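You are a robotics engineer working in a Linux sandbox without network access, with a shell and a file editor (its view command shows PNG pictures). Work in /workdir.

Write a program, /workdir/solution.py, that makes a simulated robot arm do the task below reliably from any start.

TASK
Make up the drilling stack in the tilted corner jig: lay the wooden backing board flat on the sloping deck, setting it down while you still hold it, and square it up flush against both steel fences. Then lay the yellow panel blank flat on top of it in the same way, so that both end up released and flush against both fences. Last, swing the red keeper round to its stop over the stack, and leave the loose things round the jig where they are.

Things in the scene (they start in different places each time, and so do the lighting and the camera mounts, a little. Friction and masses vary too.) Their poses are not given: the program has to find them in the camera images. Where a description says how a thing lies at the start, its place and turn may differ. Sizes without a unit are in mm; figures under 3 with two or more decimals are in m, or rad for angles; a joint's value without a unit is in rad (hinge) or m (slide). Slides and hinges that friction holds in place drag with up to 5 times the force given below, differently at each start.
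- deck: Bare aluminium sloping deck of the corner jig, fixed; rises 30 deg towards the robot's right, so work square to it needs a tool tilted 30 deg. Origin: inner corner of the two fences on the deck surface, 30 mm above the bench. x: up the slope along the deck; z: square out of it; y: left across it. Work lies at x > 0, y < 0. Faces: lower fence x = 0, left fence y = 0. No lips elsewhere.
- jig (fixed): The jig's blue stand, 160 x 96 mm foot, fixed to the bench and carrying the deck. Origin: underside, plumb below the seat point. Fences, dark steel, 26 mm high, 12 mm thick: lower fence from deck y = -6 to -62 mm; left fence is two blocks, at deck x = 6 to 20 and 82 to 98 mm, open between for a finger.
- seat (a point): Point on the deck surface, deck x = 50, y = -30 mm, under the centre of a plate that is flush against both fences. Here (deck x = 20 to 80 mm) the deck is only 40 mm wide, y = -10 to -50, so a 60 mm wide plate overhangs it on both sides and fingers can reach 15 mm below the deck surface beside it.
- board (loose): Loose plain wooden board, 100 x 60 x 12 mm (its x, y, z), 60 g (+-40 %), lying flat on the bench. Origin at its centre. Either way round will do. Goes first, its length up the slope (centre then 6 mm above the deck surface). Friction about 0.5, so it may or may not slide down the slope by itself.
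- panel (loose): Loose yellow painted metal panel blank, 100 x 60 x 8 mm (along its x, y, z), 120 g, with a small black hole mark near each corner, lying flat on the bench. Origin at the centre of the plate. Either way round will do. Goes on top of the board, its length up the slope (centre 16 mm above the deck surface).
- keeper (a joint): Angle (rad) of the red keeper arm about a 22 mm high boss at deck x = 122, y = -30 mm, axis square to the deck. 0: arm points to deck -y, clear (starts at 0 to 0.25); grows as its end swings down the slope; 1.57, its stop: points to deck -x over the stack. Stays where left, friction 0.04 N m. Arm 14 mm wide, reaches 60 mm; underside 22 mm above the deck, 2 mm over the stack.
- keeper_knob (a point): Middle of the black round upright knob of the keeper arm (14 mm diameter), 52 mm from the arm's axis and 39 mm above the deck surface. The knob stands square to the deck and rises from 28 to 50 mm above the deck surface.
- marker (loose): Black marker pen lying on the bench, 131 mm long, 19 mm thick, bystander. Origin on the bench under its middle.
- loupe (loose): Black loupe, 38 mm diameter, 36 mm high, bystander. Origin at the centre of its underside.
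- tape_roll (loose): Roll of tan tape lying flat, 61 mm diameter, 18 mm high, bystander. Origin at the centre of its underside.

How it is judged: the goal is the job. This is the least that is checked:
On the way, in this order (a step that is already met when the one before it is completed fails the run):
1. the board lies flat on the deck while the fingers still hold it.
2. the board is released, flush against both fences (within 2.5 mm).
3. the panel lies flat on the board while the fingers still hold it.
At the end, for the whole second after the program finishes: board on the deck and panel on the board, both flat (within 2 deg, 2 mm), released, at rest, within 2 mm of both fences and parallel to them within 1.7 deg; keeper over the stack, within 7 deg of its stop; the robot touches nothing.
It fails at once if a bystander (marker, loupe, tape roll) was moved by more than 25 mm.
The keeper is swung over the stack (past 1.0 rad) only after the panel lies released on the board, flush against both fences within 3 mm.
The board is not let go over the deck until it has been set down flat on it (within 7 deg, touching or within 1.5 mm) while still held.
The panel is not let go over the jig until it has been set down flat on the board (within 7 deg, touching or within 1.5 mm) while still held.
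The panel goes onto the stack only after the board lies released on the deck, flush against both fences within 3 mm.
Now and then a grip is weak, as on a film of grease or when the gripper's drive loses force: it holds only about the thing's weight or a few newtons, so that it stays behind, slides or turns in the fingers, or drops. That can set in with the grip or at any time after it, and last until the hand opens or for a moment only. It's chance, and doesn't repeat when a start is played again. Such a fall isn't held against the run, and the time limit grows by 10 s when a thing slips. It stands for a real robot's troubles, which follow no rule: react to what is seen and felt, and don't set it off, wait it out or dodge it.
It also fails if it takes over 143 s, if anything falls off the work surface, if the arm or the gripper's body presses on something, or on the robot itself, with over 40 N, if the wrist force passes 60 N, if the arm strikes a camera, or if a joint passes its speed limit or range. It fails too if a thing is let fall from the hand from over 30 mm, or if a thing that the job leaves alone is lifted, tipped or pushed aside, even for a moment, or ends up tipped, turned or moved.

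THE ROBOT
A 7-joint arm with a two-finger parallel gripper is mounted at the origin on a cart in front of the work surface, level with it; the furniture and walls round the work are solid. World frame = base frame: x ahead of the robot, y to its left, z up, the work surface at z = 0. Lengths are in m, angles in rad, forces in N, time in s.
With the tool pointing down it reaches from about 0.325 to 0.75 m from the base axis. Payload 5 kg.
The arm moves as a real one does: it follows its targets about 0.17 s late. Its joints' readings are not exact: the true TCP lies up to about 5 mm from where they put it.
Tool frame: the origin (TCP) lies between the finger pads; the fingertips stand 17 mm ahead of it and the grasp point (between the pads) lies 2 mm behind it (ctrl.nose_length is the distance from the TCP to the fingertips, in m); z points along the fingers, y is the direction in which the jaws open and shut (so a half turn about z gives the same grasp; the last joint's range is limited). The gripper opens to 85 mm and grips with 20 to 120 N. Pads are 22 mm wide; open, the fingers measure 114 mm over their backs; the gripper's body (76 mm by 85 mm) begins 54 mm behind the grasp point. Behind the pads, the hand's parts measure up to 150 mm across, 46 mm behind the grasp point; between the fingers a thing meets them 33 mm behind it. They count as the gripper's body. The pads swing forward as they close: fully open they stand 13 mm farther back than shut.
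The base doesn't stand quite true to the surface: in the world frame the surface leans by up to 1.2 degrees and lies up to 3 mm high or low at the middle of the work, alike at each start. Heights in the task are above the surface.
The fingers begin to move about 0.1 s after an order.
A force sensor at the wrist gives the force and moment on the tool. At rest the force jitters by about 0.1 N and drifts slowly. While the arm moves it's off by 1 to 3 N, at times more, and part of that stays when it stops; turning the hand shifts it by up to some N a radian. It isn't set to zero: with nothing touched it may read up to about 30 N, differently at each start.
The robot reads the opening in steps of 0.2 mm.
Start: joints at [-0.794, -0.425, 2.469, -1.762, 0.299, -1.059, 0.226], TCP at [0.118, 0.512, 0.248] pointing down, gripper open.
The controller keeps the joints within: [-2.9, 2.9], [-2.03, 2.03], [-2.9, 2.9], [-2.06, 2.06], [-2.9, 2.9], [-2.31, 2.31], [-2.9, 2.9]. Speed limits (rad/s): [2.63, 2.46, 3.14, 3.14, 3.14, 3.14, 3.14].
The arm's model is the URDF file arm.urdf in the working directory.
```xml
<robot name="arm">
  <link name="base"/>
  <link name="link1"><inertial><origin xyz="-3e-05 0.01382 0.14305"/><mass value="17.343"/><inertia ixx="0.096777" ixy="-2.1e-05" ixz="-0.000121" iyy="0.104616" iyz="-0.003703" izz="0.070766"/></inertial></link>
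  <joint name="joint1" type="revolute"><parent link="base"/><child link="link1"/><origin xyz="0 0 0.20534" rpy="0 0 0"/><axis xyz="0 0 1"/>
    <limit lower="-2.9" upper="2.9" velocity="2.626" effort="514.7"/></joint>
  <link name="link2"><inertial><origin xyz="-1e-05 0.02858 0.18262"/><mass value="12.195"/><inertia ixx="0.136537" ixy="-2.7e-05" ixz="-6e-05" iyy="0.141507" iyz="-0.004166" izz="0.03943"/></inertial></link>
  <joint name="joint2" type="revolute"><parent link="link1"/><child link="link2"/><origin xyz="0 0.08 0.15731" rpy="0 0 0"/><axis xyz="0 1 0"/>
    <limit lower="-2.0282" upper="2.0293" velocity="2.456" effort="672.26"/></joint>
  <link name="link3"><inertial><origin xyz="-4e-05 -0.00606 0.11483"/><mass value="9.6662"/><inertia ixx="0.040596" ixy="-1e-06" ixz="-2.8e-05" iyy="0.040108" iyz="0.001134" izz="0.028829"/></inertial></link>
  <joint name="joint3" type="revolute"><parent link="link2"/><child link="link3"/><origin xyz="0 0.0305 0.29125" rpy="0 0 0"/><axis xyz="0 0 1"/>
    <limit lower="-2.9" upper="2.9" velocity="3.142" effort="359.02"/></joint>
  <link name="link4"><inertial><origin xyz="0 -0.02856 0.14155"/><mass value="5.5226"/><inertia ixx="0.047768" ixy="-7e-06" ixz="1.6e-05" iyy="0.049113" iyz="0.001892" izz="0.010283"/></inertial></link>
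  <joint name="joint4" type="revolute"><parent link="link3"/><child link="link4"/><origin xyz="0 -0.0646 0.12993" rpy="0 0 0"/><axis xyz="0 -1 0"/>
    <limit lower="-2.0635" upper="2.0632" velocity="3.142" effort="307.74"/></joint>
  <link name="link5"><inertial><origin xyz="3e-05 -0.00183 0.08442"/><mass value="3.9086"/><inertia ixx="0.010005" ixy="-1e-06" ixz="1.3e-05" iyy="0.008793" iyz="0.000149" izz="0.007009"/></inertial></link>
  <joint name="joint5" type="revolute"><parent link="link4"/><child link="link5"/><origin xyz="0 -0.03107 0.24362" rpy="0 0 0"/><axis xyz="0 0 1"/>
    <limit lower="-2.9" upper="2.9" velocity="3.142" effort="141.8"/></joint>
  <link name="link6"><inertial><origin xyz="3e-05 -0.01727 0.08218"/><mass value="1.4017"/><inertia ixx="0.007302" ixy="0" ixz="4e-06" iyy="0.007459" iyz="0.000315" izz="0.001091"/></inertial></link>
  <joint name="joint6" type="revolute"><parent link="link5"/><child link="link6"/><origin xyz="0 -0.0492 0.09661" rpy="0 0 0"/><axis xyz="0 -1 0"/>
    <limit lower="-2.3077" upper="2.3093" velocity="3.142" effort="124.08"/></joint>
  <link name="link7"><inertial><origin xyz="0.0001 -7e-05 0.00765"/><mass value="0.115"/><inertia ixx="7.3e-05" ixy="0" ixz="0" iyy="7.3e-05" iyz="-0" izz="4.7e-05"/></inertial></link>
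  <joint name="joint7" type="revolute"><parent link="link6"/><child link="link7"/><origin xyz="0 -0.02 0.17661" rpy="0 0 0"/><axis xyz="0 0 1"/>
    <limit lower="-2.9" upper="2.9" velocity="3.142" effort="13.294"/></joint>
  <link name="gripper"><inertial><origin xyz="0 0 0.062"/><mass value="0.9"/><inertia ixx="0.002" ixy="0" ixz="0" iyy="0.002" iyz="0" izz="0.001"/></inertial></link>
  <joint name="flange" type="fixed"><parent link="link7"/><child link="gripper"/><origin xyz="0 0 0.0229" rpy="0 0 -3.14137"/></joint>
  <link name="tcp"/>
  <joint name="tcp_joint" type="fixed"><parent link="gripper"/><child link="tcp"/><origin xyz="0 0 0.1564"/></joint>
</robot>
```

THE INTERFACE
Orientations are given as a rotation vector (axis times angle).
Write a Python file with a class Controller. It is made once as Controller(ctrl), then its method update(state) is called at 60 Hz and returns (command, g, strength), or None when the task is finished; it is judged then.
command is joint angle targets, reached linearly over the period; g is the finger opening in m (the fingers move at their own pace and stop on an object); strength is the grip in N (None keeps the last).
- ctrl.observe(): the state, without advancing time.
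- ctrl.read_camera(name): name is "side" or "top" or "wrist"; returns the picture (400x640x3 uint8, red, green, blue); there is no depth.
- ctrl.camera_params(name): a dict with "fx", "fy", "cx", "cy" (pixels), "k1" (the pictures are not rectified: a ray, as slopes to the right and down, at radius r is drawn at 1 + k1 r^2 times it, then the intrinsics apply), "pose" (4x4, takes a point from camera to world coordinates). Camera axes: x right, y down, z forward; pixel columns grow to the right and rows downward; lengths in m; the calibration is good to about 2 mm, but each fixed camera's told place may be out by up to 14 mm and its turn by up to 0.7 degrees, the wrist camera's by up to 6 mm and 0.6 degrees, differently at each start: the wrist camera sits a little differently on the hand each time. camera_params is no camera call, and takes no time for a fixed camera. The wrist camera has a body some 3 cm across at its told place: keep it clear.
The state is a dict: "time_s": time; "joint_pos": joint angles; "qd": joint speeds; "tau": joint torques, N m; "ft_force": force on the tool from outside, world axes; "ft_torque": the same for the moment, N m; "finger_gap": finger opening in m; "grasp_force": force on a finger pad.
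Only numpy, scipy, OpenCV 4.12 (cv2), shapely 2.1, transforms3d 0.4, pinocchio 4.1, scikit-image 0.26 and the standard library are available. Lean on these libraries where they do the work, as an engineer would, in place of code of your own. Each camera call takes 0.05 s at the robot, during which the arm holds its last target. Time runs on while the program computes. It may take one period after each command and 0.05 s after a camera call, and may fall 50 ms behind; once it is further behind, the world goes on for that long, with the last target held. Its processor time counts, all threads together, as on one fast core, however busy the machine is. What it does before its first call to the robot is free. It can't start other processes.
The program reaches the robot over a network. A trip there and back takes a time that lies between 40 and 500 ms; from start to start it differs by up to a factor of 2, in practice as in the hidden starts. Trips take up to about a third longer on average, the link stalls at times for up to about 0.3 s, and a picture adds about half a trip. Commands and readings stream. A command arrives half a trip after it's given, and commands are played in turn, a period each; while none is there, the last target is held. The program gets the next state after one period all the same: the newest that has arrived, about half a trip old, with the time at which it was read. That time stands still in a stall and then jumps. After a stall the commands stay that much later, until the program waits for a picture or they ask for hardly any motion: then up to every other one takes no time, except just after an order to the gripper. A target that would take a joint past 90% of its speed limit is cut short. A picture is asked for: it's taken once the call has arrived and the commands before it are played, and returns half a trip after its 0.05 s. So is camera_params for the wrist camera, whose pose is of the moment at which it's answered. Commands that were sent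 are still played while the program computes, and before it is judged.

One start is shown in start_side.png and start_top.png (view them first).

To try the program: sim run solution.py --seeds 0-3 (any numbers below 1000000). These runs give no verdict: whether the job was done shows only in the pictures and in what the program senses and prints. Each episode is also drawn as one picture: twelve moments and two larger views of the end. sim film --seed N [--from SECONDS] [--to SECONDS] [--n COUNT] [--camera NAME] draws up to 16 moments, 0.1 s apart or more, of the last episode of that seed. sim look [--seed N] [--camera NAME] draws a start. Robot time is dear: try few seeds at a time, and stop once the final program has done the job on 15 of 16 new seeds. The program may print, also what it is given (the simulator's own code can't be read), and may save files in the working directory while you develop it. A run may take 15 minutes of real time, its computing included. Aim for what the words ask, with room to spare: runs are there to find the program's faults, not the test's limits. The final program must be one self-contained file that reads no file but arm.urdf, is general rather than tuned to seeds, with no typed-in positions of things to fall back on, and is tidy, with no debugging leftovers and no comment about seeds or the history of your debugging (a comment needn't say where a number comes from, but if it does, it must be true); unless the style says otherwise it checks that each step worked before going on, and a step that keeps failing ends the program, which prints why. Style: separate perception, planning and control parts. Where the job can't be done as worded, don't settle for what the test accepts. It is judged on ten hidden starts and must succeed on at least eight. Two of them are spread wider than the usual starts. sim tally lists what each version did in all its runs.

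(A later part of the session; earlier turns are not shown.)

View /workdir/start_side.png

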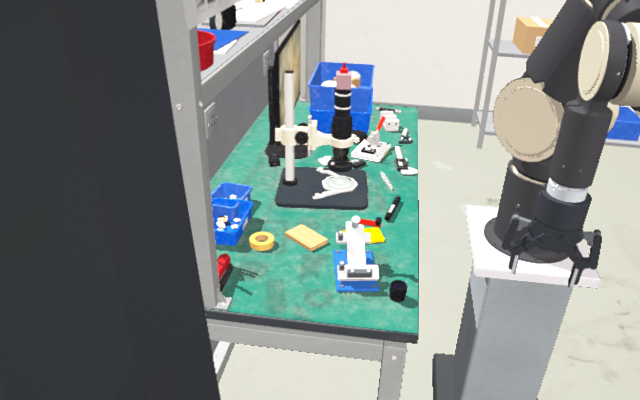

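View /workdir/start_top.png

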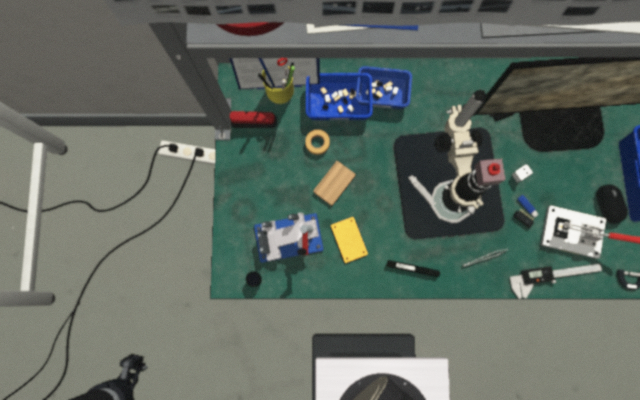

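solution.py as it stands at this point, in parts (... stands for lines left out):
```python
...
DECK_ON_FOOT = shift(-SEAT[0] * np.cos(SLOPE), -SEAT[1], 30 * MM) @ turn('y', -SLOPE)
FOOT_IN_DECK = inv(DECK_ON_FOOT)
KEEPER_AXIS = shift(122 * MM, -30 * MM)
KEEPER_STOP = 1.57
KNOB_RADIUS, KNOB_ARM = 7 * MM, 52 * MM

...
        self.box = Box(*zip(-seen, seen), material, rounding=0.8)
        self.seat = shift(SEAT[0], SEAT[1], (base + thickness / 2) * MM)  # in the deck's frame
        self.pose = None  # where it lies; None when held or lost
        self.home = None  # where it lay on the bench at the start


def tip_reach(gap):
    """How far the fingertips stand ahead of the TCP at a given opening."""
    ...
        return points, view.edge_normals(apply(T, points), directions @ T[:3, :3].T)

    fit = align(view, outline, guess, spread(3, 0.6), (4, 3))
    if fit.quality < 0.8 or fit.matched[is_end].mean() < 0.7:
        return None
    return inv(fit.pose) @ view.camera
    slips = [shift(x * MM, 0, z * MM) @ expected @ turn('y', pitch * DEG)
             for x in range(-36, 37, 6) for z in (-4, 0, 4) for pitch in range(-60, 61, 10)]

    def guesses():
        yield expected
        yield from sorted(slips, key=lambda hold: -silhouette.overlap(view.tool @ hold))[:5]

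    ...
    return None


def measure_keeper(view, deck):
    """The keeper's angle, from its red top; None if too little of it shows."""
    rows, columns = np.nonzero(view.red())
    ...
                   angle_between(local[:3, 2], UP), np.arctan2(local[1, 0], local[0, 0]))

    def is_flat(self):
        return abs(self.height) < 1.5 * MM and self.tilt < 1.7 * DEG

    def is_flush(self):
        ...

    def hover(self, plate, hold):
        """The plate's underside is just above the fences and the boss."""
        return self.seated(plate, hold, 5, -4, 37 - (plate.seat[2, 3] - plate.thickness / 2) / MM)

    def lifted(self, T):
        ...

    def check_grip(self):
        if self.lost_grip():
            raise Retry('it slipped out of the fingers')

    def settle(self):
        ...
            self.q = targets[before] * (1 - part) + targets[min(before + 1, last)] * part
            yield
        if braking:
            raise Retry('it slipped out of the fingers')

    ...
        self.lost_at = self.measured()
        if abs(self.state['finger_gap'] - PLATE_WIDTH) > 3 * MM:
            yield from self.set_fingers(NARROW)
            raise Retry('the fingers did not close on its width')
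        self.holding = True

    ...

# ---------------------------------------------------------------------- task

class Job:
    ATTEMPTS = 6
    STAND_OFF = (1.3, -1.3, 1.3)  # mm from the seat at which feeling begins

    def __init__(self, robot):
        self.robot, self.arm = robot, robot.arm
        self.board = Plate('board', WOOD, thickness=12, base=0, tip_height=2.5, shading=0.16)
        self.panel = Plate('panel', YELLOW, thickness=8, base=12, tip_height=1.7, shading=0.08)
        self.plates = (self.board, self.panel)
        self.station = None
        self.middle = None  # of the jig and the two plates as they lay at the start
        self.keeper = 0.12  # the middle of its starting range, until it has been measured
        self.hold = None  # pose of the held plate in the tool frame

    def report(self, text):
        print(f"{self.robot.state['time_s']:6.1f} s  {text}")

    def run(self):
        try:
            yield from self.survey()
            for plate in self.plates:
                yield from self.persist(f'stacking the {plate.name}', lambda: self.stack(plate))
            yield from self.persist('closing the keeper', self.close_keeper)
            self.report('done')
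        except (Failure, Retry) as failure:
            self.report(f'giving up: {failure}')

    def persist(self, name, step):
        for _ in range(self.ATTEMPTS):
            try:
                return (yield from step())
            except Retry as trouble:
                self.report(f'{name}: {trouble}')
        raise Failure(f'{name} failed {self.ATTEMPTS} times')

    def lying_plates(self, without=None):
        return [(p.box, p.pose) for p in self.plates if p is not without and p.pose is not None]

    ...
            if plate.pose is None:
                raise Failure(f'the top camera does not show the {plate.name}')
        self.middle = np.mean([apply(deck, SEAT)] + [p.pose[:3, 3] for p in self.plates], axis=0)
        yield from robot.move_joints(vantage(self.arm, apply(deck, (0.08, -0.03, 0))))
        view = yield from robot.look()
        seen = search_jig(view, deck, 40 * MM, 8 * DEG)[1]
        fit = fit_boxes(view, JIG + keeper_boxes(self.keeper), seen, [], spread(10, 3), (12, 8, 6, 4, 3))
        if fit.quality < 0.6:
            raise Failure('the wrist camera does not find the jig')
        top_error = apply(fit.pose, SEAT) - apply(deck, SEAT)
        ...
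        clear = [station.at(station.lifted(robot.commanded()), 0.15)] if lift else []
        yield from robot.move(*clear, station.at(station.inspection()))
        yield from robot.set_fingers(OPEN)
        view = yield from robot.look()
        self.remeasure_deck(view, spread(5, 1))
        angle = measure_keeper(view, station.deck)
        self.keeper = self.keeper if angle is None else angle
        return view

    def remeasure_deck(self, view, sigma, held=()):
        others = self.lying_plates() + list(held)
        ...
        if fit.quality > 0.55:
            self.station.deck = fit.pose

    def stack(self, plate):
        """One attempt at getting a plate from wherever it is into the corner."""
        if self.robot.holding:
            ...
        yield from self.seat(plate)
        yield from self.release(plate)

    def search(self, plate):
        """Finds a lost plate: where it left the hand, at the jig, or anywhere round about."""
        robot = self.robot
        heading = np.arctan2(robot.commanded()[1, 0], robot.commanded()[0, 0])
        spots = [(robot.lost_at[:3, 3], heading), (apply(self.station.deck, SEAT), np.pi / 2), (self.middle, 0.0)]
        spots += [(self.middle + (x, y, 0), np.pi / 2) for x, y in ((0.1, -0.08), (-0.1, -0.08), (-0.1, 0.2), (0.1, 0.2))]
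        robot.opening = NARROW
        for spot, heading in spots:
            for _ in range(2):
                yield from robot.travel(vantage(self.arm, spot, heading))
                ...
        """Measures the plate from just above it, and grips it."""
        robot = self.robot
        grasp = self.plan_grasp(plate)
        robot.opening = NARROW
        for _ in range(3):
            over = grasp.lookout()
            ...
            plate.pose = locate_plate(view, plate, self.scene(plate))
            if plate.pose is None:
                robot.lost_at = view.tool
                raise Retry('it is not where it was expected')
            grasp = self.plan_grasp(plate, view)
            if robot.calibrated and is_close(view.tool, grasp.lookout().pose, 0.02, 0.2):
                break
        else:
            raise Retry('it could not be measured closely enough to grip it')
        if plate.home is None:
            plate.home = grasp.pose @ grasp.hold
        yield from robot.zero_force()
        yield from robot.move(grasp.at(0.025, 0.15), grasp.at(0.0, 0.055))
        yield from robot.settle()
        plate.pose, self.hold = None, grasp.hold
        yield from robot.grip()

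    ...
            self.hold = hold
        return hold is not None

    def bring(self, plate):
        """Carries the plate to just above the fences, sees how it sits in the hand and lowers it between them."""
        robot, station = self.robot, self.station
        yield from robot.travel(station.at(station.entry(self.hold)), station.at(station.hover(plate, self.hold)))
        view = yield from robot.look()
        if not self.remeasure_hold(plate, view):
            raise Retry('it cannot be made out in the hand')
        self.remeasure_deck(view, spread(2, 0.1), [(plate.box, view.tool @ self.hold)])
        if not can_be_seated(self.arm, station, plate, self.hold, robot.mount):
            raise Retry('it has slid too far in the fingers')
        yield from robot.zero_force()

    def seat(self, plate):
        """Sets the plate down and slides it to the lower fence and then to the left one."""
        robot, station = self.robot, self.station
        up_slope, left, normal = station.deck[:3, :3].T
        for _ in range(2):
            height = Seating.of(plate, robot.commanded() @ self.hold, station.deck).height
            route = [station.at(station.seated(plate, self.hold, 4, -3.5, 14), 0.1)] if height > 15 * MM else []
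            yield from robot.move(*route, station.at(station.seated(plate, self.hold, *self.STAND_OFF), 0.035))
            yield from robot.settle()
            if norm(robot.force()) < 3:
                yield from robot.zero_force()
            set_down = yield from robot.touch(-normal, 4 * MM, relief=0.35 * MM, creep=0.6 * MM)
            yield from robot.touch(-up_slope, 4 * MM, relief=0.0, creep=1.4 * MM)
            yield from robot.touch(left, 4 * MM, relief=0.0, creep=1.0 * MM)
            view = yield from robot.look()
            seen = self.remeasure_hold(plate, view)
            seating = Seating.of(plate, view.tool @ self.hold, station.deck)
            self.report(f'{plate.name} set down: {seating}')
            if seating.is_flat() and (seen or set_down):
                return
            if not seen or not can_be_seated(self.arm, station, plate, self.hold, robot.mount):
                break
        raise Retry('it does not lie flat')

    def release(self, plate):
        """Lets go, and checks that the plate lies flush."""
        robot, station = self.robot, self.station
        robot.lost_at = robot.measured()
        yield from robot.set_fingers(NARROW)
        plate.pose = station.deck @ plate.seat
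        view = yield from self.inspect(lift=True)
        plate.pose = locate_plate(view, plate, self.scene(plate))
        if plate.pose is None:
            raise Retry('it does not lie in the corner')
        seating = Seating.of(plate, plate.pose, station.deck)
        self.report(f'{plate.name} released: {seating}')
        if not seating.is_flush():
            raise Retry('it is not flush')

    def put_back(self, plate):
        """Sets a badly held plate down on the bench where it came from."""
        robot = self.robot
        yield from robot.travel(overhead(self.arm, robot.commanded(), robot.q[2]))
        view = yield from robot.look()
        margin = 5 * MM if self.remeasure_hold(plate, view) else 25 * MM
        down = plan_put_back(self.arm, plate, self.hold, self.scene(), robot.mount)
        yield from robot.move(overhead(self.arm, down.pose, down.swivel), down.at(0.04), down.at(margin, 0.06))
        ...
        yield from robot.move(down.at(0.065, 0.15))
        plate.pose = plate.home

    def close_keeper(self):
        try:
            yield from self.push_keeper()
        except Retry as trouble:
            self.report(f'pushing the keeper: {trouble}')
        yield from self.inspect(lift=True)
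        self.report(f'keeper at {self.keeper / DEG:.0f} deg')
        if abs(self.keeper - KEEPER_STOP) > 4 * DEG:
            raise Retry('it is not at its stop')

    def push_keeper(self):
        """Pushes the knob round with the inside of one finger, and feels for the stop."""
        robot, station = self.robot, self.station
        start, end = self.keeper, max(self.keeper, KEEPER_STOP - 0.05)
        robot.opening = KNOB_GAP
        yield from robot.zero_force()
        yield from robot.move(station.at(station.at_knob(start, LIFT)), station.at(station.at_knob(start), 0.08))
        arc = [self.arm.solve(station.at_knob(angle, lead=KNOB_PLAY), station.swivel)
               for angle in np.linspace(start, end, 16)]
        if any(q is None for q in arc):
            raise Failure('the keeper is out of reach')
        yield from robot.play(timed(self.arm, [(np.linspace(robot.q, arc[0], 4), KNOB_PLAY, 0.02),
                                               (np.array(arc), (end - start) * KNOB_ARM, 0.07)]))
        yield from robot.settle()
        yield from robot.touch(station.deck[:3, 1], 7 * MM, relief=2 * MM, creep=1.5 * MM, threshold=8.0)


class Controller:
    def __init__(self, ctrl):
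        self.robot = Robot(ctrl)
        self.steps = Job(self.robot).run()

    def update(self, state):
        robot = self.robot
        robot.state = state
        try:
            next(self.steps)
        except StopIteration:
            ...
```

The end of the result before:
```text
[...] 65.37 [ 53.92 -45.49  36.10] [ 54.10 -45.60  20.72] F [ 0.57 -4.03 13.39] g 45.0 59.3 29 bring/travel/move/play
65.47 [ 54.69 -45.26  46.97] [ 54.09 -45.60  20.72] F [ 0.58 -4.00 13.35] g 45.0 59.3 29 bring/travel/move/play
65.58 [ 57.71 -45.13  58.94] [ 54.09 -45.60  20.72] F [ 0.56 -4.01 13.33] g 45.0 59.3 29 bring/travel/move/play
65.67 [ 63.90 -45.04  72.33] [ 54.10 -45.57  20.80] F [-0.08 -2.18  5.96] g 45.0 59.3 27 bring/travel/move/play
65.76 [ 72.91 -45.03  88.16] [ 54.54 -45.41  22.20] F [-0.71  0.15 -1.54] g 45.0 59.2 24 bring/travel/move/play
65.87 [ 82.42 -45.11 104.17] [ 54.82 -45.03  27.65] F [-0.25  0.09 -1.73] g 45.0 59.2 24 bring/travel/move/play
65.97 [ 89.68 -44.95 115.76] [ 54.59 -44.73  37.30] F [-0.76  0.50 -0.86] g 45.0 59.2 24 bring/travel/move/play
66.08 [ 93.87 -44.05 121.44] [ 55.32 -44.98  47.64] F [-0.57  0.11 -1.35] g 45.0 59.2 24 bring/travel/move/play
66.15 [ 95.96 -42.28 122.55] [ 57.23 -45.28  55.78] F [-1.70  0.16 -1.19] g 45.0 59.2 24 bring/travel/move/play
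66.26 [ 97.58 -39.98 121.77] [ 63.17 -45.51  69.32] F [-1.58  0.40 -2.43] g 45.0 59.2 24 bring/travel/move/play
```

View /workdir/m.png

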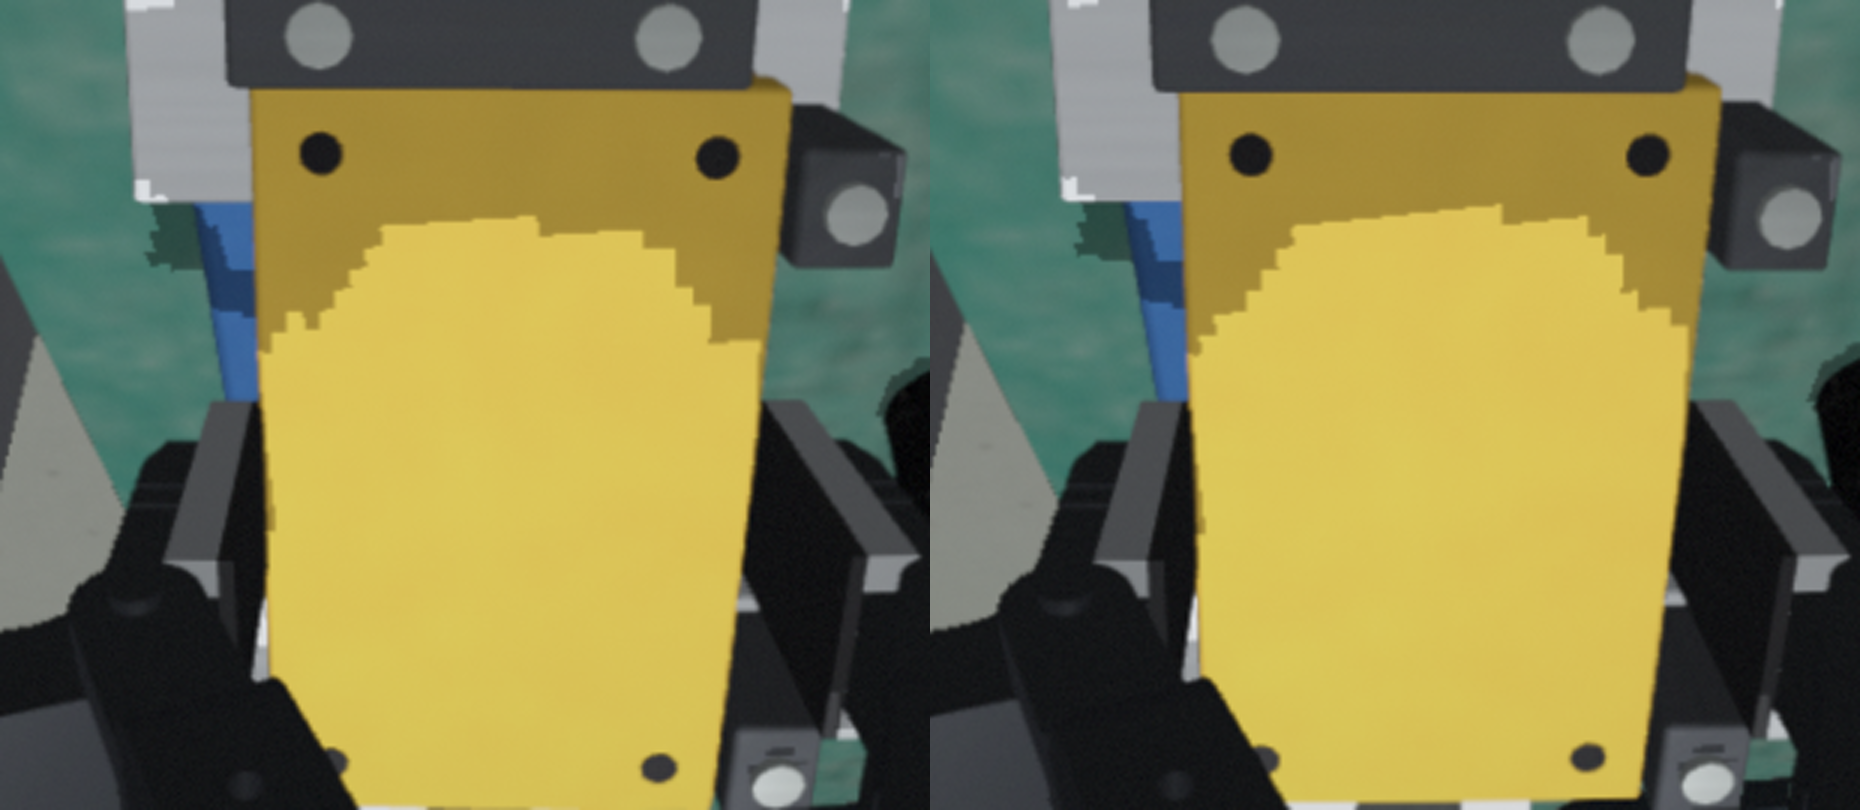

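```bash
cd /workdir; python - <<'E'
s=open('solution.py').read()
def rep(a,b):
    global s
    assert s.count(a)==1,(s.count(a),a); s=s.replace(a,b)
def between(a,b,new):
    global s
    i=s.index(a);j=s.index(b,i);s=s[:i]+new+s[j:]
rep("fit.quality < 0.8 or fit.matched[is_end].mean() < 0.7","fit.quality < 0.78 or fit.matched[is_end].mean() < 0.5")
between("    def guesses():\n        yield expected","def measure_keeper",'''    def trials():
        yield expected, spread((3, 1, 1), (0.5, 0.4, 0.5))
        loose = spread((10, 1, 5), (0.7, 8, 0.7))
        yield expected, loose
        for hold in sorted(slips, key=lambda hold: -silhouette.overlap(view.tool @ hold))[:5]:
            yield hold, loose

    best = None
    for guess, sigma in trials():
        fit = fit_boxes(view, [plate.box], view.tool @ guess, others, sigma)
        if fit.quality > (best.quality + 0.03 if best else 0.75) and silhouette.overlap(fit.pose) > 0.72:
            best = fit
            if fit.quality > 0.92 and (guess is not expected or is_close(view.tool @ guess, fit.pose, 3 * MM, 0.7 * DEG)):
                break
    return inv(view.tool) @ best.pose if best else None


''')
rep("""        self.home = None  # where it lay on the bench at the start
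""","""        self.home = None  # where it lay on the bench at the start
        self.stacked = False
""")
rep("self.seated(plate, hold, 5, -4, 37","self.seated(plate, hold, 3.5, -3.5, 37")
rep("KEEPER_STOP = 1.57","KEEPER_OPEN, KEEPER_IN_THE_WAY, KEEPER_STOP = 0.1, 0.32, 1.57")
between("class Job:","    def lying_plates",'''class Job:
    ATTEMPTS = 6
    STAND_OFF = (1.3, -1.3, 1.5)  # mm from the seat at which feeling begins

    def __init__(self, robot):
        self.robot, self.arm = robot, robot.arm
        self.board = Plate('board', WOOD, thickness=12, base=0, tip_height=2.5, shading=0.16)
        self.panel = Plate('panel', YELLOW, thickness=8, base=12, tip_height=1.8, shading=0.08)
        self.plates = (self.board, self.panel)
        self.station = None
        self.middle = None  # of the jig and the two plates as they lay at the start
        self.keeper = KEEPER_OPEN  # its angle, until it has been measured
        self.held, self.hold = None, None  # the plate last gripped, and its pose in the tool frame
        self.jig_in_doubt = False  # a falling plate may have knocked the board or the keeper

    def report(self, text):
        print(f"{self.robot.state['time_s']:6.1f} s  {text}")

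    def run(self):
        try:
            yield from self.survey()
            yield from self.persist('making the stack', self.make_stack)
            yield from self.persist('closing the keeper', self.close_keeper)
            self.report('done')
        except (Failure, Retry) as failure:
            self.report(f'giving up: {failure}')

    def persist(self, name, step):
        for _ in range(self.ATTEMPTS):
            try:
                return (yield from step())
            except Retry as trouble:
                self.report(f'{name}: {trouble}')
        raise Failure(f'{name} failed {self.ATTEMPTS} times')

''')
between("        yield from robot.move_joints(vantage","        seen = search_jig",'''        yield from robot.move_joints(vantage(self.arm, apply(deck, (0.08, -0.02, 0))))
        view = yield from robot.look()
        for spot in (self.middle, self.board.pose[:3, 3], self.panel.pose[:3, 3]):
            if not robot.calibrated:
                yield from robot.move(vantage(self.arm, spot))
                yield from robot.look()
        if not robot.calibrated:
            raise Failure('the wrist camera cannot make out the finger pads')
        view.camera = view.tool @ robot.mount
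''')
rep("robot.calibrated and is_close","is_close")
rep("""        angle = measure_keeper(view, station.deck)
        self.keeper = self.keeper if angle is None else angle
        return view
""","""        self.remeasure_keeper(view)
        return view

    def remeasure_keeper(self, view):
        angle = measure_keeper(view, self.station.deck)
        if angle is not None:
            self.keeper = angle
        return angle is not None
""")
between("    def stack(self","    def search(",'''    def make_stack(self):
        """Goes on from the present state of things, whatever went wrong before."""
        if self.robot.holding:
            yield from self.put_back(self.held)
        for plate in self.plates:
            if not plate.stacked:
                yield from self.stack(plate)

    def stack(self, plate):
        """Gets a plate from wherever it lies into the corner."""
        if plate.pose is None:
            yield from self.search(plate)
        if self.keeper > KEEPER_IN_THE_WAY and plate.pose[2, 3] < 0.03:
            yield from self.swing_keeper(KEEPER_OPEN)
        yield from self.pick(plate)
        if not can_be_seated(self.arm, self.station, plate, self.hold, self.robot.mount):
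            raise Retry(f'the {plate.name} has to be gripped afresh on the bench')
        seating = Seating.of(plate, self.robot.commanded() @ self.hold, self.station.deck)
        if not seating.is_near() or (self.jig_in_doubt and plate is self.panel):
            yield from self.bring(plate)
        yield from self.seat(plate)
        yield from self.release(plate)

''')
rep("""        robot.opening = NARROW
        for spot, heading in spots:""","""        robot.opening, self.jig_in_doubt = NARROW, True
        for spot, heading in spots:""")
rep("""                view = yield from robot.look()
                plate.pose = locate_plate(view, plate, self.scene(plate))
                if plate.pose is not None and""","""                view = yield from robot.look()
                self.remeasure_keeper(view)
                plate.pose = locate_plate(view, plate, self.scene(plate))
                if plate.pose is not None and""")
rep("plate.pose, self.hold = None, grasp.hold","plate.pose, self.held, self.hold = None, plate, grasp.hold")
between("    def bring(","    def release(",'''    def bring(self, plate):
        """Carries the plate to just above the fences and sees how it sits in the hand."""
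        robot, station = self.robot, self.station
        if self.jig_in_doubt:
            yield from robot.travel(station.at(station.entry(self.hold)), station.at(station.inspection()))
            self.check_jig((yield from robot.look()), plate)
            yield from robot.move(station.at(station.hover(plate, self.hold)))
        else:
            yield from robot.travel(station.at(station.entry(self.hold)), station.at(station.hover(plate, self.hold)))
        view = yield from robot.look()
        if not self.remeasure_hold(plate, view):
            raise Retry(f'the {plate.name} cannot be made out in the hand')
        self.remeasure_deck(view, spread(2, 0.1), [(plate.box, view.tool @ self.hold)])
        if not can_be_seated(self.arm, station, plate, self.hold, robot.mount):
            raise Retry(f'the {plate.name} has slid too far in the fingers')
        yield from robot.zero_force()

    def check_jig(self, view, plate):
        """Makes sure, with a plate in the hand, that the board is still flush and the keeper still open."""
        self.jig_in_doubt = False
        self.remeasure_hold(plate, view)
        board = self.board
        if board.stacked:
            board.pose = locate_plate(view, board, self.scene(board) + [(plate.box, view.tool @ self.hold)])
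            board.stacked = board.pose is not None and Seating.of(board, board.pose, self.station.deck).is_flush()
            if not board.stacked:
                raise Retry('the board has been knocked out of the corner')
        if self.keeper > KEEPER_IN_THE_WAY:
            raise Retry('the keeper has been knocked into the way')

    def seat(self, plate):
        """Presses the plate down flat, then slides it to the lower fence and to the left one."""
        robot, station = self.robot, self.station
        up_slope, left, normal = station.deck[:3, :3].T
        for _ in range(2):
            height = Seating.of(plate, robot.commanded() @ self.hold, station.deck).height
            route = [station.at(station.seated(plate, self.hold, 3, -3, 14), 0.1)] if height > 15 * MM else []
            yield from robot.move(*route, station.at(station.seated(plate, self.hold, *self.STAND_OFF), 0.035))
            yield from robot.settle()
            if norm(robot.force()) < 3:
                yield from robot.zero_force()
            touched = yield from robot.touch(-normal, 3.5 * MM, relief=0.3 * MM, creep=0.6 * MM, threshold=6.0)
            yield from robot.touch(-up_slope, 3.5 * MM, relief=0.0, creep=1.4 * MM)
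            yield from robot.touch(left, 3.5 * MM, relief=0.0, creep=1.0 * MM)
            view = yield from robot.look()
            seen = self.remeasure_hold(plate, view)
            seating = Seating.of(plate, view.tool @ self.hold, station.deck)
            self.report(f'{plate.name} set down: height {seating.height / MM:.1f} mm, tilt {seating.tilt / DEG:.1f} deg')
            if seating.is_flat() and (seen or touched):
                return
            if not seen or not can_be_seated(self.arm, station, plate, self.hold, robot.mount):
                break
            yield from robot.move(station.at(station.lifted(robot.commanded()), 0.1),
                                  station.at(station.hover(plate, self.hold), 0.1))
        raise Retry(f'the {plate.name} does not lie flat')

''')
rep("""            raise Retry('it is not flush')
""","""            raise Retry(f'the {plate.name} is not flush')
        plate.stacked, self.jig_in_doubt = True, False
""")
between("    def close_keeper(","class Controller",'''    def close_keeper(self):
        yield from self.swing_keeper(KEEPER_STOP)
        self.report(f'keeper at {self.keeper / DEG:.0f} deg')

    def swing_keeper(self, goal):
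        """Pushes the keeper to an angle, and checks that it got there."""
        try:
            yield from self.push_knob(goal)
        except Retry as trouble:
            self.report(f'pushing the keeper: {trouble}')
        yield from self.inspect(lift=True)
        if abs(self.keeper - goal) > (4 if goal == KEEPER_STOP else 10) * DEG:
            raise Retry(f'the keeper stands at {self.keeper / DEG:.0f} deg')

    def push_knob(self, goal):
        """Takes the knob round with the inside of one finger. The stop is felt for."""
        robot, station = self.robot, self.station
        closing = goal == KEEPER_STOP
        start, end = self.keeper, max(self.keeper, goal - 0.05) if closing else goal
        lead = KNOB_PLAY if closing else -KNOB_PLAY
        arc = [self.arm.solve(station.at_knob(angle, lead=lead), station.swivel) for angle in np.linspace(start, end, 16)]
        if any(q is None for q in arc):
            raise Failure('the keeper is out of reach')
        if not is_close(robot.commanded(), station.inspection(), 0.01, 0.1):
            yield from robot.travel(station.at(station.entry(hold_of(self.board, lean=station.lean))),
                                    station.at(station.inspection()))
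        robot.opening = KNOB_GAP
        yield from robot.move(station.at(station.at_knob(start, LIFT)), station.at(station.at_knob(start), 0.08))
        yield from robot.play(timed(self.arm, [(np.linspace(robot.q, arc[0], 4), KNOB_PLAY, 0.02),
                                               (np.array(arc), abs(end - start) * KNOB_ARM, 0.07)]))
        yield from robot.settle()
        if closing:
            yield from robot.touch(station.deck[:3, 1], 7 * MM, relief=2 * MM, creep=1.5 * MM, threshold=8.0)


''')
rep("raise Retry('it is not where it was expected')","raise Retry(f'the {plate.name} is not where it was expected')")
rep("raise Retry('it could not be measured closely enough to grip it')","raise Retry(f'the {plate.name} could not be measured closely enough to grip it')")
rep("raise Retry('it does not lie in the corner')","raise Retry(f'the {plate.name} does not lie in the corner')")
s=s.replace("'it slipped out of the fingers'","'the plate slipped out of the fingers'").replace("did not close on its width","did not close on the width of the plate")
rep("abs(self.height) < 1.5 * MM and self.tilt < 1.7 * DEG","abs(self.height) < 1.6 * MM and self.tilt < 1.8 * DEG")
open('solution.py','w').write(s)
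E
cat > t14.py <<'E'
from solution import *
import pickle,glob
np.set_printoptions(precision=1,suppress=True,linewidth=190)
U=np.array([1e3]*3+[57.3]*3);arm=Arm()
for f in sorted(glob.glob('d/r*.pkl')):
    L,V=pickle.load(open(f,'rb'));told=inv(arm.forward(L[0][0]['joint_pos']))@V[0]['par']['pose'];ref=inv(V[-1]['tool'])@V[-1]['cam'];o=[]
    for v in V:
        if v['gap']<.07: continue
        m=calibrate_mount(View(v['im'],v['par'],v['tool']@told,v['tool'],v['gap']))
        o.append('  -  ' if m is None else '%.2f '%(norm(apply(inv(m),(0,0,.012))-apply(inv(ref),(0,0,.012)))*1e3))
    print(f,' '.join(o))
E
python t14.py;  OMP_NUM_THREADS=1 python off.py "range(60)"
```

```text
d/r103.pkl 0.00  0.08  0.24  0.12  0.11  0.10  0.35 
d/r1174.pkl 0.01  0.09  0.40  0.11  0.28  0.10  0.03 
d/r1591.pkl 0.00  0.11  0.18  0.10  0.27  0.11  0.04 
d/r2083.pkl 0.00  0.14  0.11  0.16  0.25  0.16  0.23 
d/r250.pkl 0.01  0.16  0.40  0.15  0.25  0.15  0.18 
d/r2592.pkl   -   0.49  0.00  0.02  0.23  0.29  0.10  0.25  0.04  0.04  0.30  0.25 
d/r2632.pkl 0.01  0.14  0.13  0.13  0.20  0.11  0.18 
d/r2815.pkl 0.02  0.19  0.18  0.18  0.19  0.17  0.01 
d/r2932.pkl 0.00    -   0.62  0.25  0.73  0.25  0.27 
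d/r397070.pkl 0.01  0.30  0.12  0.31  0.18  0.30  0.24 
d/r4498.pkl 0.00  0.11  0.91  0.12  0.64  0.12  0.11 
d/r6914.pkl 0.00  0.11  0.14  0.85  0.30  0.85  0.06 
12 [0.455 0.359] -0.21 [array([0.444, 0.08 ]), array([0.591, 0.026])] lean 0 {} wx 0.624 v 0.71 ['board set down: height 0.2 mm, tilt 0.0 deg', 'panel set down: height 0.2 mm, tilt 0.0 deg']
13 [0.59  0.341] 0.26 [array([0.468, 0.018]), array([0.685, 0.066])] lean 0 {} wx 0.680 v 0.71 ['board set down: height 0.2 mm, tilt 0.0 deg', 'panel set down: height 0.2 mm, tilt 0.0 deg']
14 [0.583 0.242] 0.18 [array([0.542, 0.053]), array([0.681, 0.069])] lean 0 {} wx 0.681 v 0.71 ['board set down: height 0.2 mm, tilt 0.0 deg', 'panel set down: height 0.2 mm, tilt 0.0 deg']
15 [0.552 0.333] -0.09 [array([0.403, 0.131]), array([0.606, 0.079])] lean 4 {} wx 0.661 v 0.71 ['board set down: height 0.2 mm, tilt 0.0 deg', 'panel set down: height 0.2 mm, tilt 0.0 deg']
28 [0.587 0.347] 0.22 [array([0.4  , 0.012]), array([0.653, 0.219])] lean 0 {} wx 0.667 v 0.71 ['board set down: height 0.2 mm, tilt 0.0 deg', 'panel set down: height 0.2 mm, tilt 0.0 deg']
29 [0.411 0.271] 0.04 [array([0.47, 0.03]), array([0.685, 0.198])] lean 0 {} wx 0.680 v 0.71 ['board set down: height 0.2 mm, tilt 0.0 deg', 'panel set down: height 0.2 mm, tilt 0.0 deg']
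30 [0.452 0.256] -0.28 [array([0.488, 0.025]), array([0.661, 0.09 ])] lean 0 {} wx 0.661 v 0.71 ['board set down: height 0.2 mm, tilt 0.0 deg', 'panel set down: height 0.2 mm, tilt 0.0 deg']
31 [0.599 0.184] 0.15 [array([0.405, 0.041]), array([0.396, 0.194])] lean 0 {} wx 0.613 v 0.71 ['board set down: height 0.2 mm, tilt 0.0 deg', 'panel set down: height 0.2 mm, tilt 0.0 deg']
44 [0.427 0.222] -0.05 [array([0.681, 0.037]), array([0.575, 0.22 ])] lean 0 {} wx 0.681 v 0.71 ['board set down: height 0.2 mm, tilt 0.0 deg', 'panel set down: height 0.2 mm, tilt 0.0 deg']
45 [0.526 0.276] 0.22 [array([0.634, 0.117]), array([0.436, 0.024])] lean 0 {} wx 0.641 v 0.71 ['board set down: height 0.2 mm, tilt 0.0 deg', 'panel set down: height 0.2 mm, tilt 0.0 deg']
46 [0.599 0.185] -0.15 [array([0.628, 0.013]), array([0.403, 0.06 ])] lean 0 {} wx 0.646 v 0.71 ['board set down: height 0.2 mm, tilt 0.0 deg', 'panel set down: height 0.2 mm, tilt 0.0 deg']
47 [0.563 0.321] -0.00 [array([0.421, 0.222]), array([0.52 , 0.071])] lean 0 {} wx 0.586 v 0.71 ['board set down: height 0.2 mm, tilt 0.0 deg', 'panel set down: height 0.2 mm, tilt 0.0 deg']
8 [0.472 0.367] -0.11 [array([0.627, 0.2  ]), array([0.521, 0.086])] lean 0 {} wx 0.658 v 0.71 ['board set down: height 0.2 mm, tilt 0.0 deg', 'panel set down: height 0.2 mm, tilt 0.0 deg']
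9 [0.591 0.227] 0.10 [array([0.392, 0.191]), array([0.628, 0.045])] lean 0 {} wx 0.661 v 0.71 ['board set down: height 0.2 mm, tilt 0.0 deg', 'panel set down: height 0.2 mm, tilt 0.0 deg']
10 [0.61  0.212] 0.27 [array([0.435, 0.118]), array([0.67 , 0.033])] lean 0 {} wx 0.670 v 0.71 ['board set down: height 0.2 mm, tilt 0.0 deg', 'panel set down: height 0.2 mm, tilt 0.0 deg']
11 [0.428 0.27 ] 0.10 [array([0.399, 0.034]), array([0.577, 0.085])] lean 0 {} wx 0.617 v 0.71 ['board set down: height 0.2 mm, tilt 0.0 deg', 'panel set down: height 0.2 mm, tilt 0.0 deg']
16 [0.525 0.256] -0.28 [array([0.652, 0.196]), array([0.631, 0.043])] lean 0 {} wx 0.661 v 0.71 ['board set down: height 0.2 mm, tilt 0.0 deg', 'panel set down: height 0.2 mm, tilt 0.0 deg']
17 [0.586 0.202] 0.07 [array([0.5  , 0.049]), array([0.415, 0.229])] lean 0 {} wx 0.601 v 0.71 ['board set down: height 0.2 mm, tilt 0.0 deg', 'panel set down: height 0.2 mm, tilt 0.0 deg']
18 [0.488 0.313] -0.14 [array([0.583, 0.133]), array([0.427, 0.072])] lean 0 {} wx 0.623 v 0.71 ['board set down: height 0.2 mm, tilt 0.0 deg', 'panel set down: height 0.2 mm, tilt 0.0 deg']
19 [0.492 0.355] -0.14 [array([0.408, 0.071]), array([0.624, 0.124])] lean 0 {} wx 0.640 v 0.71 ['board set down: height 0.2 mm, tilt 0.0 deg', 'panel set down: height 0.2 mm, tilt 0.0 deg']
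32 [0.435 0.284] -0.07 [array([0.68 , 0.154]), array([0.528, 0.073])] lean 0 {} wx 0.680 v 0.71 ['board set down: height 0.2 mm, tilt 0.0 deg', 'panel set down: height 0.2 mm, tilt 0.0 deg']
33 [0.498 0.284] 0.33 [array([0.617, 0.125]), array([0.424, 0.079])] lean 0 {} wx 0.618 v 0.71 ['board set down: height 0.2 mm, tilt 0.0 deg', 'panel set down: height 0.2 mm, tilt 0.0 deg']
34 [0.401 0.344] -0.17 [array([0.585, 0.111]), array([0.679, 0.21 ])] lean 0 {} wx 0.679 v 0.71 ['board set down: height 0.2 mm, tilt 0.0 deg', 'panel set down: height 0.2 mm, tilt 0.0 deg']
35 [0.474 0.262] 0.35 [array([0.674, 0.022]), array([0.661, 0.187])] lean 0 {} wx 0.674 v 0.71 ['board set down: height 0.2 mm, tilt 0.0 deg', 'panel set down: height 0.2 mm, tilt 0.0 deg']
48 [0.485 0.289] 0.04 [array([0.598, 0.15 ]), array([0.453, 0.024])] lean 0 {} wx 0.625 v 0.71 ['board set down: height 0.2 mm, tilt 0.0 deg', 'panel set down: height 0.2 mm, tilt 0.0 deg']
49 [0.48  0.289] -0.06 [array([0.577, 0.151]), array([0.561, 0.004])] lean 0 {} wx 0.618 v 0.71 ['board set down: height 0.2 mm, tilt 0.0 deg', 'panel set down: height 0.2 mm, tilt 0.0 deg']
50 [0.573 0.337] 0.06 [array([0.682, 0.054]), array([0.41 , 0.128])] lean 4 {} wx 0.667 v 0.71 ['board set down: height 0.2 mm, tilt 0.0 deg', 'panel set down: height 0.2 mm, tilt 0.0 deg']
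51 [0.607 0.231] -0.16 [array([0.457, 0.181]), array([0.687, 0.049])] lean 0 {} wx 0.681 v 0.71 ['board set down: height 0.2 mm, tilt 0.0 deg', 'panel set down: height 0.2 mm, tilt 0.0 deg']
0 [0.54  0.224] -0.32 [array([0.671, 0.188]), array([0.647, 0.008])] lean 0 {} wx 0.671 v 0.71 ['board set down: height 0.2 mm, tilt 0.0 deg', 'panel set down: height 0.2 mm, tilt 0.0 deg']
1 [0.513 0.36 ] -0.24 [array([0.675, 0.072]), array([0.398, 0.173])] lean 4 {} wx 0.653 v 0.71 ['board set down: height 0.2 mm, tilt 0.0 deg', 'panel set down: height 0.2 mm, tilt 0.0 deg']
2 [0.458 0.23 ] 0.26 [array([0.446, 0.013]), array([0.587, 0.129])] lean 0 {} wx 0.611 v 0.71 ['board set down: height 0.2 mm, tilt 0.0 deg', 'panel set down: height 0.2 mm, tilt 0.0 deg']
3 [0.419 0.217] 0.25 [array([0.565, 0.022]), array([0.682, 0.069])] lean 0 {} wx 0.679 v 0.71 ['board set down: height 0.2 mm, tilt 0.0 deg', 'panel set down: height 0.2 mm, tilt 0.0 deg']
24 [0.473 0.251] 0.08 [array([0.652, 0.02 ]), array([0.636, 0.164])] lean 0 {} wx 0.661 v 0.71 ['board set down: height 0.2 mm, tilt 0.0 deg', 'panel set down: height 0.2 mm, tilt 0.0 deg']
25 [0.435 0.17 ] -0.19 [array([0.5, 0. ]), array([0.687, 0.181])] lean 0 {} wx 0.677 v 0.71 ['board set down: height 0.2 mm, tilt 0.0 deg', 'panel set down: height 0.2 mm, tilt 0.0 deg']
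26 [0.508 0.217] -0.30 [array([0.58 , 0.039]), array([0.665, 0.168])] lean 0 {} wx 0.665 v 0.71 ['board set down: height 0.2 mm, tilt 0.0 deg', 'panel set down: height 0.2 mm, tilt 0.0 deg']
27 [0.554 0.233] -0.26 [array([0.393, 0.046]), array([0.673, 0.093])] lean 0 {} wx 0.673 v 0.71 ['board set down: height 0.2 mm, tilt 0.0 deg', 'panel set down: height 0.2 mm, tilt 0.0 deg']
40 [0.561 0.309] 0.36 [array([0.408, 0.159]), array([0.533, 0.078])] lean 0 {} wx 0.579 v 0.71 ['board set down: height 0.2 mm, tilt 0.0 deg', 'panel set down: height 0.2 mm, tilt 0.0 deg']
41 [0.61  0.324] -0.26 [array([0.543, 0.139]), array([0.659, 0.052])] lean 16 {} wx 0.643 v 0.71 ['board set down: height 0.2 mm, tilt 0.0 deg', 'panel set down: height 0.2 mm, tilt 0.0 deg']
42 [0.57  0.258] 0.29 [array([0.599, 0.022]), array([0.458, 0.128])] lean 0 {} wx 0.639 v 0.71 ['board set down: height 0.2 mm, tilt 0.0 deg', 'panel set down: height 0.2 mm, tilt 0.0 deg']
43 [0.544 0.179] -0.33 [array([0.391, 0.071]), array([0.674, 0.136])] lean 0 {} wx 0.674 v 0.71 ['board set down: height 0.2 mm, tilt 0.0 deg', 'panel set down: height 0.2 mm, tilt 0.0 deg']
56 [0.56  0.173] 0.39 [array([0.468, 0.007]), array([0.653, 0.015])] lean 0 {} wx 0.661 v 0.71 ['board set down: height 0.2 mm, tilt 0.0 deg', 'panel set down: height 0.2 mm, tilt 0.0 deg']
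57 [0.551 0.264] 0.28 [array([0.492, 0.091]), array([0.584, 0.016])] lean 0 {} wx 0.585 v 0.71 ['board set down: height 0.2 mm, tilt 0.0 deg', 'panel set down: height 0.2 mm, tilt 0.0 deg']
58 [0.468 0.346] -0.17 [array([0.482, 0.032]), array([0.668, 0.123])] lean 0 {} wx 0.668 v 0.71 ['board set down: height 0.2 mm, tilt 0.0 deg', 'panel set down: height 0.2 mm, tilt 0.0 deg']
59 [0.529 0.335] -0.26 [array([0.503, 0.043]), array([0.392, 0.224])] lean 4 {} wx 0.581 v 0.71 ['board set down: height 0.2 mm, tilt 0.0 deg', 'panel set down: height 0.2 mm, tilt 0.0 deg']
4 [0.607 0.272] 0.38 [array([0.414, 0.14 ]), array([0.631, 0.04 ])] lean 0 {} wx 0.659 v 0.71 ['board set down: height 0.2 mm, tilt 0.0 deg', 'panel set down: height 0.2 mm, tilt 0.0 deg']
5 [0.577 0.332] 0.04 [array([0.476, 0.012]), array([0.69, 0.15])] lean 4 {} wx 0.680 v 0.71 ['board set down: height 0.2 mm, tilt 0.0 deg', 'panel set down: height 0.2 mm, tilt 0.0 deg']
6 [0.518 0.239] -0.07 [array([0.592, 0.076]), array([0.427, 0.012])] lean 0 {} wx 0.610 v 0.71 ['board set down: height 0.2 mm, tilt 0.0 deg', 'panel set down: height 0.2 mm, tilt 0.0 deg']
7 [0.538 0.349] 0.23 [array([0.458, 0.069]), array([0.665, 0.145])] lean 0 {} wx 0.665 v 0.71 ['board set down: height 0.2 mm, tilt 0.0 deg', 'panel set down: height 0.2 mm, tilt 0.0 deg']
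20 [0.462 0.262] -0.26 [array([0.547, 0.094]), array([0.685, 0.067])] lean 0 {} wx 0.679 v 0.71 ['board set down: height 0.2 mm, tilt 0.0 deg', 'panel set down: height 0.2 mm, tilt 0.0 deg']
21 [0.572 0.291] 0.18 [array([0.417, 0.145]), array([0.517, 0.026])] lean 0 {} wx 0.586 v 0.71 ['board set down: height 0.2 mm, tilt 0.0 deg', 'panel set down: height 0.2 mm, tilt 0.0 deg']
22 [0.481 0.21 ] -0.28 [array([0.645, 0.193]), array([0.446, 0.015])] lean 0 {} wx 0.661 v 0.71 ['board set down: height 0.2 mm, tilt 0.0 deg', 'panel set down: height 0.2 mm, tilt 0.0 deg']
23 [0.553 0.298] -0.25 [array([0.424, 0.15 ]), array([0.672, 0.003])] lean 4 {} wx 0.681 v 0.71 ['board set down: height 0.2 mm, tilt 0.0 deg', 'panel set down: height 0.2 mm, tilt 0.0 deg']
36 [0.44 0.25] 0.32 [array([0.433, 0.076]), array([0.587, 0.215])] lean 0 {} wx 0.596 v 0.71 ['board set down: height 0.2 mm, tilt 0.0 deg', 'panel set down: height 0.2 mm, tilt 0.0 deg']
37 [0.555 0.302] -0.30 [array([0.601, 0.073]), array([0.463, 0.03 ])] lean 4 {} wx 0.661 v 0.71 ['board set down: height 0.2 mm, tilt 0.0 deg', 'panel set down: height 0.2 mm, tilt 0.0 deg']
38 [0.507 0.22 ] 0.19 [array([0.641, 0.114]), array([0.535, 0.031])] lean 0 {} wx 0.661 v 0.71 ['board set down: height 0.2 mm, tilt 0.0 deg', 'panel set down: height 0.2 mm, tilt 0.0 deg']
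39 [0.51  0.278] -0.25 [array([0.435, 0.053]), array([0.535, 0.13 ])] lean 0 {} wx 0.580 v 0.71 ['board set down: height 0.2 mm, tilt 0.0 deg', 'panel set down: height 0.2 mm, tilt 0.0 deg']
52 [0.535 0.285] 0.04 [array([0.392, 0.127]), array([0.509, 0.004])] lean 0 {} wx 0.551 v 0.71 ['board set down: height 0.2 mm, tilt 0.0 deg', 'panel set down: height 0.2 mm, tilt 0.0 deg']
53 [0.402 0.314] -0.10 [array([0.67 , 0.024]), array([0.636, 0.159])] lean 0 {} wx 0.670 v 0.71 ['board set down: height 0.2 mm, tilt 0.0 deg', 'panel set down: height 0.2 mm, tilt 0.0 deg']
54 [0.449 0.274] -0.29 [array([0.563, 0.02 ]), array([0.669, 0.109])] lean 0 {} wx 0.669 v 0.71 ['board set down: height 0.2 mm, tilt 0.0 deg', 'panel set down: height 0.2 mm, tilt 0.0 deg']
55 [0.583 0.344] -0.19 [array([0.459, 0.113]), array([0.681, 0.135])] lean 12 {} wx 0.613 v 0.71 ['board set down: height 0.2 mm, tilt 0.0 deg', 'panel set down: height 0.2 mm, tilt 0.0 deg']
[ 1.    31.784  0.057] [ 1.    36.067  0.131] [ 1.    29.    -0.003]
```

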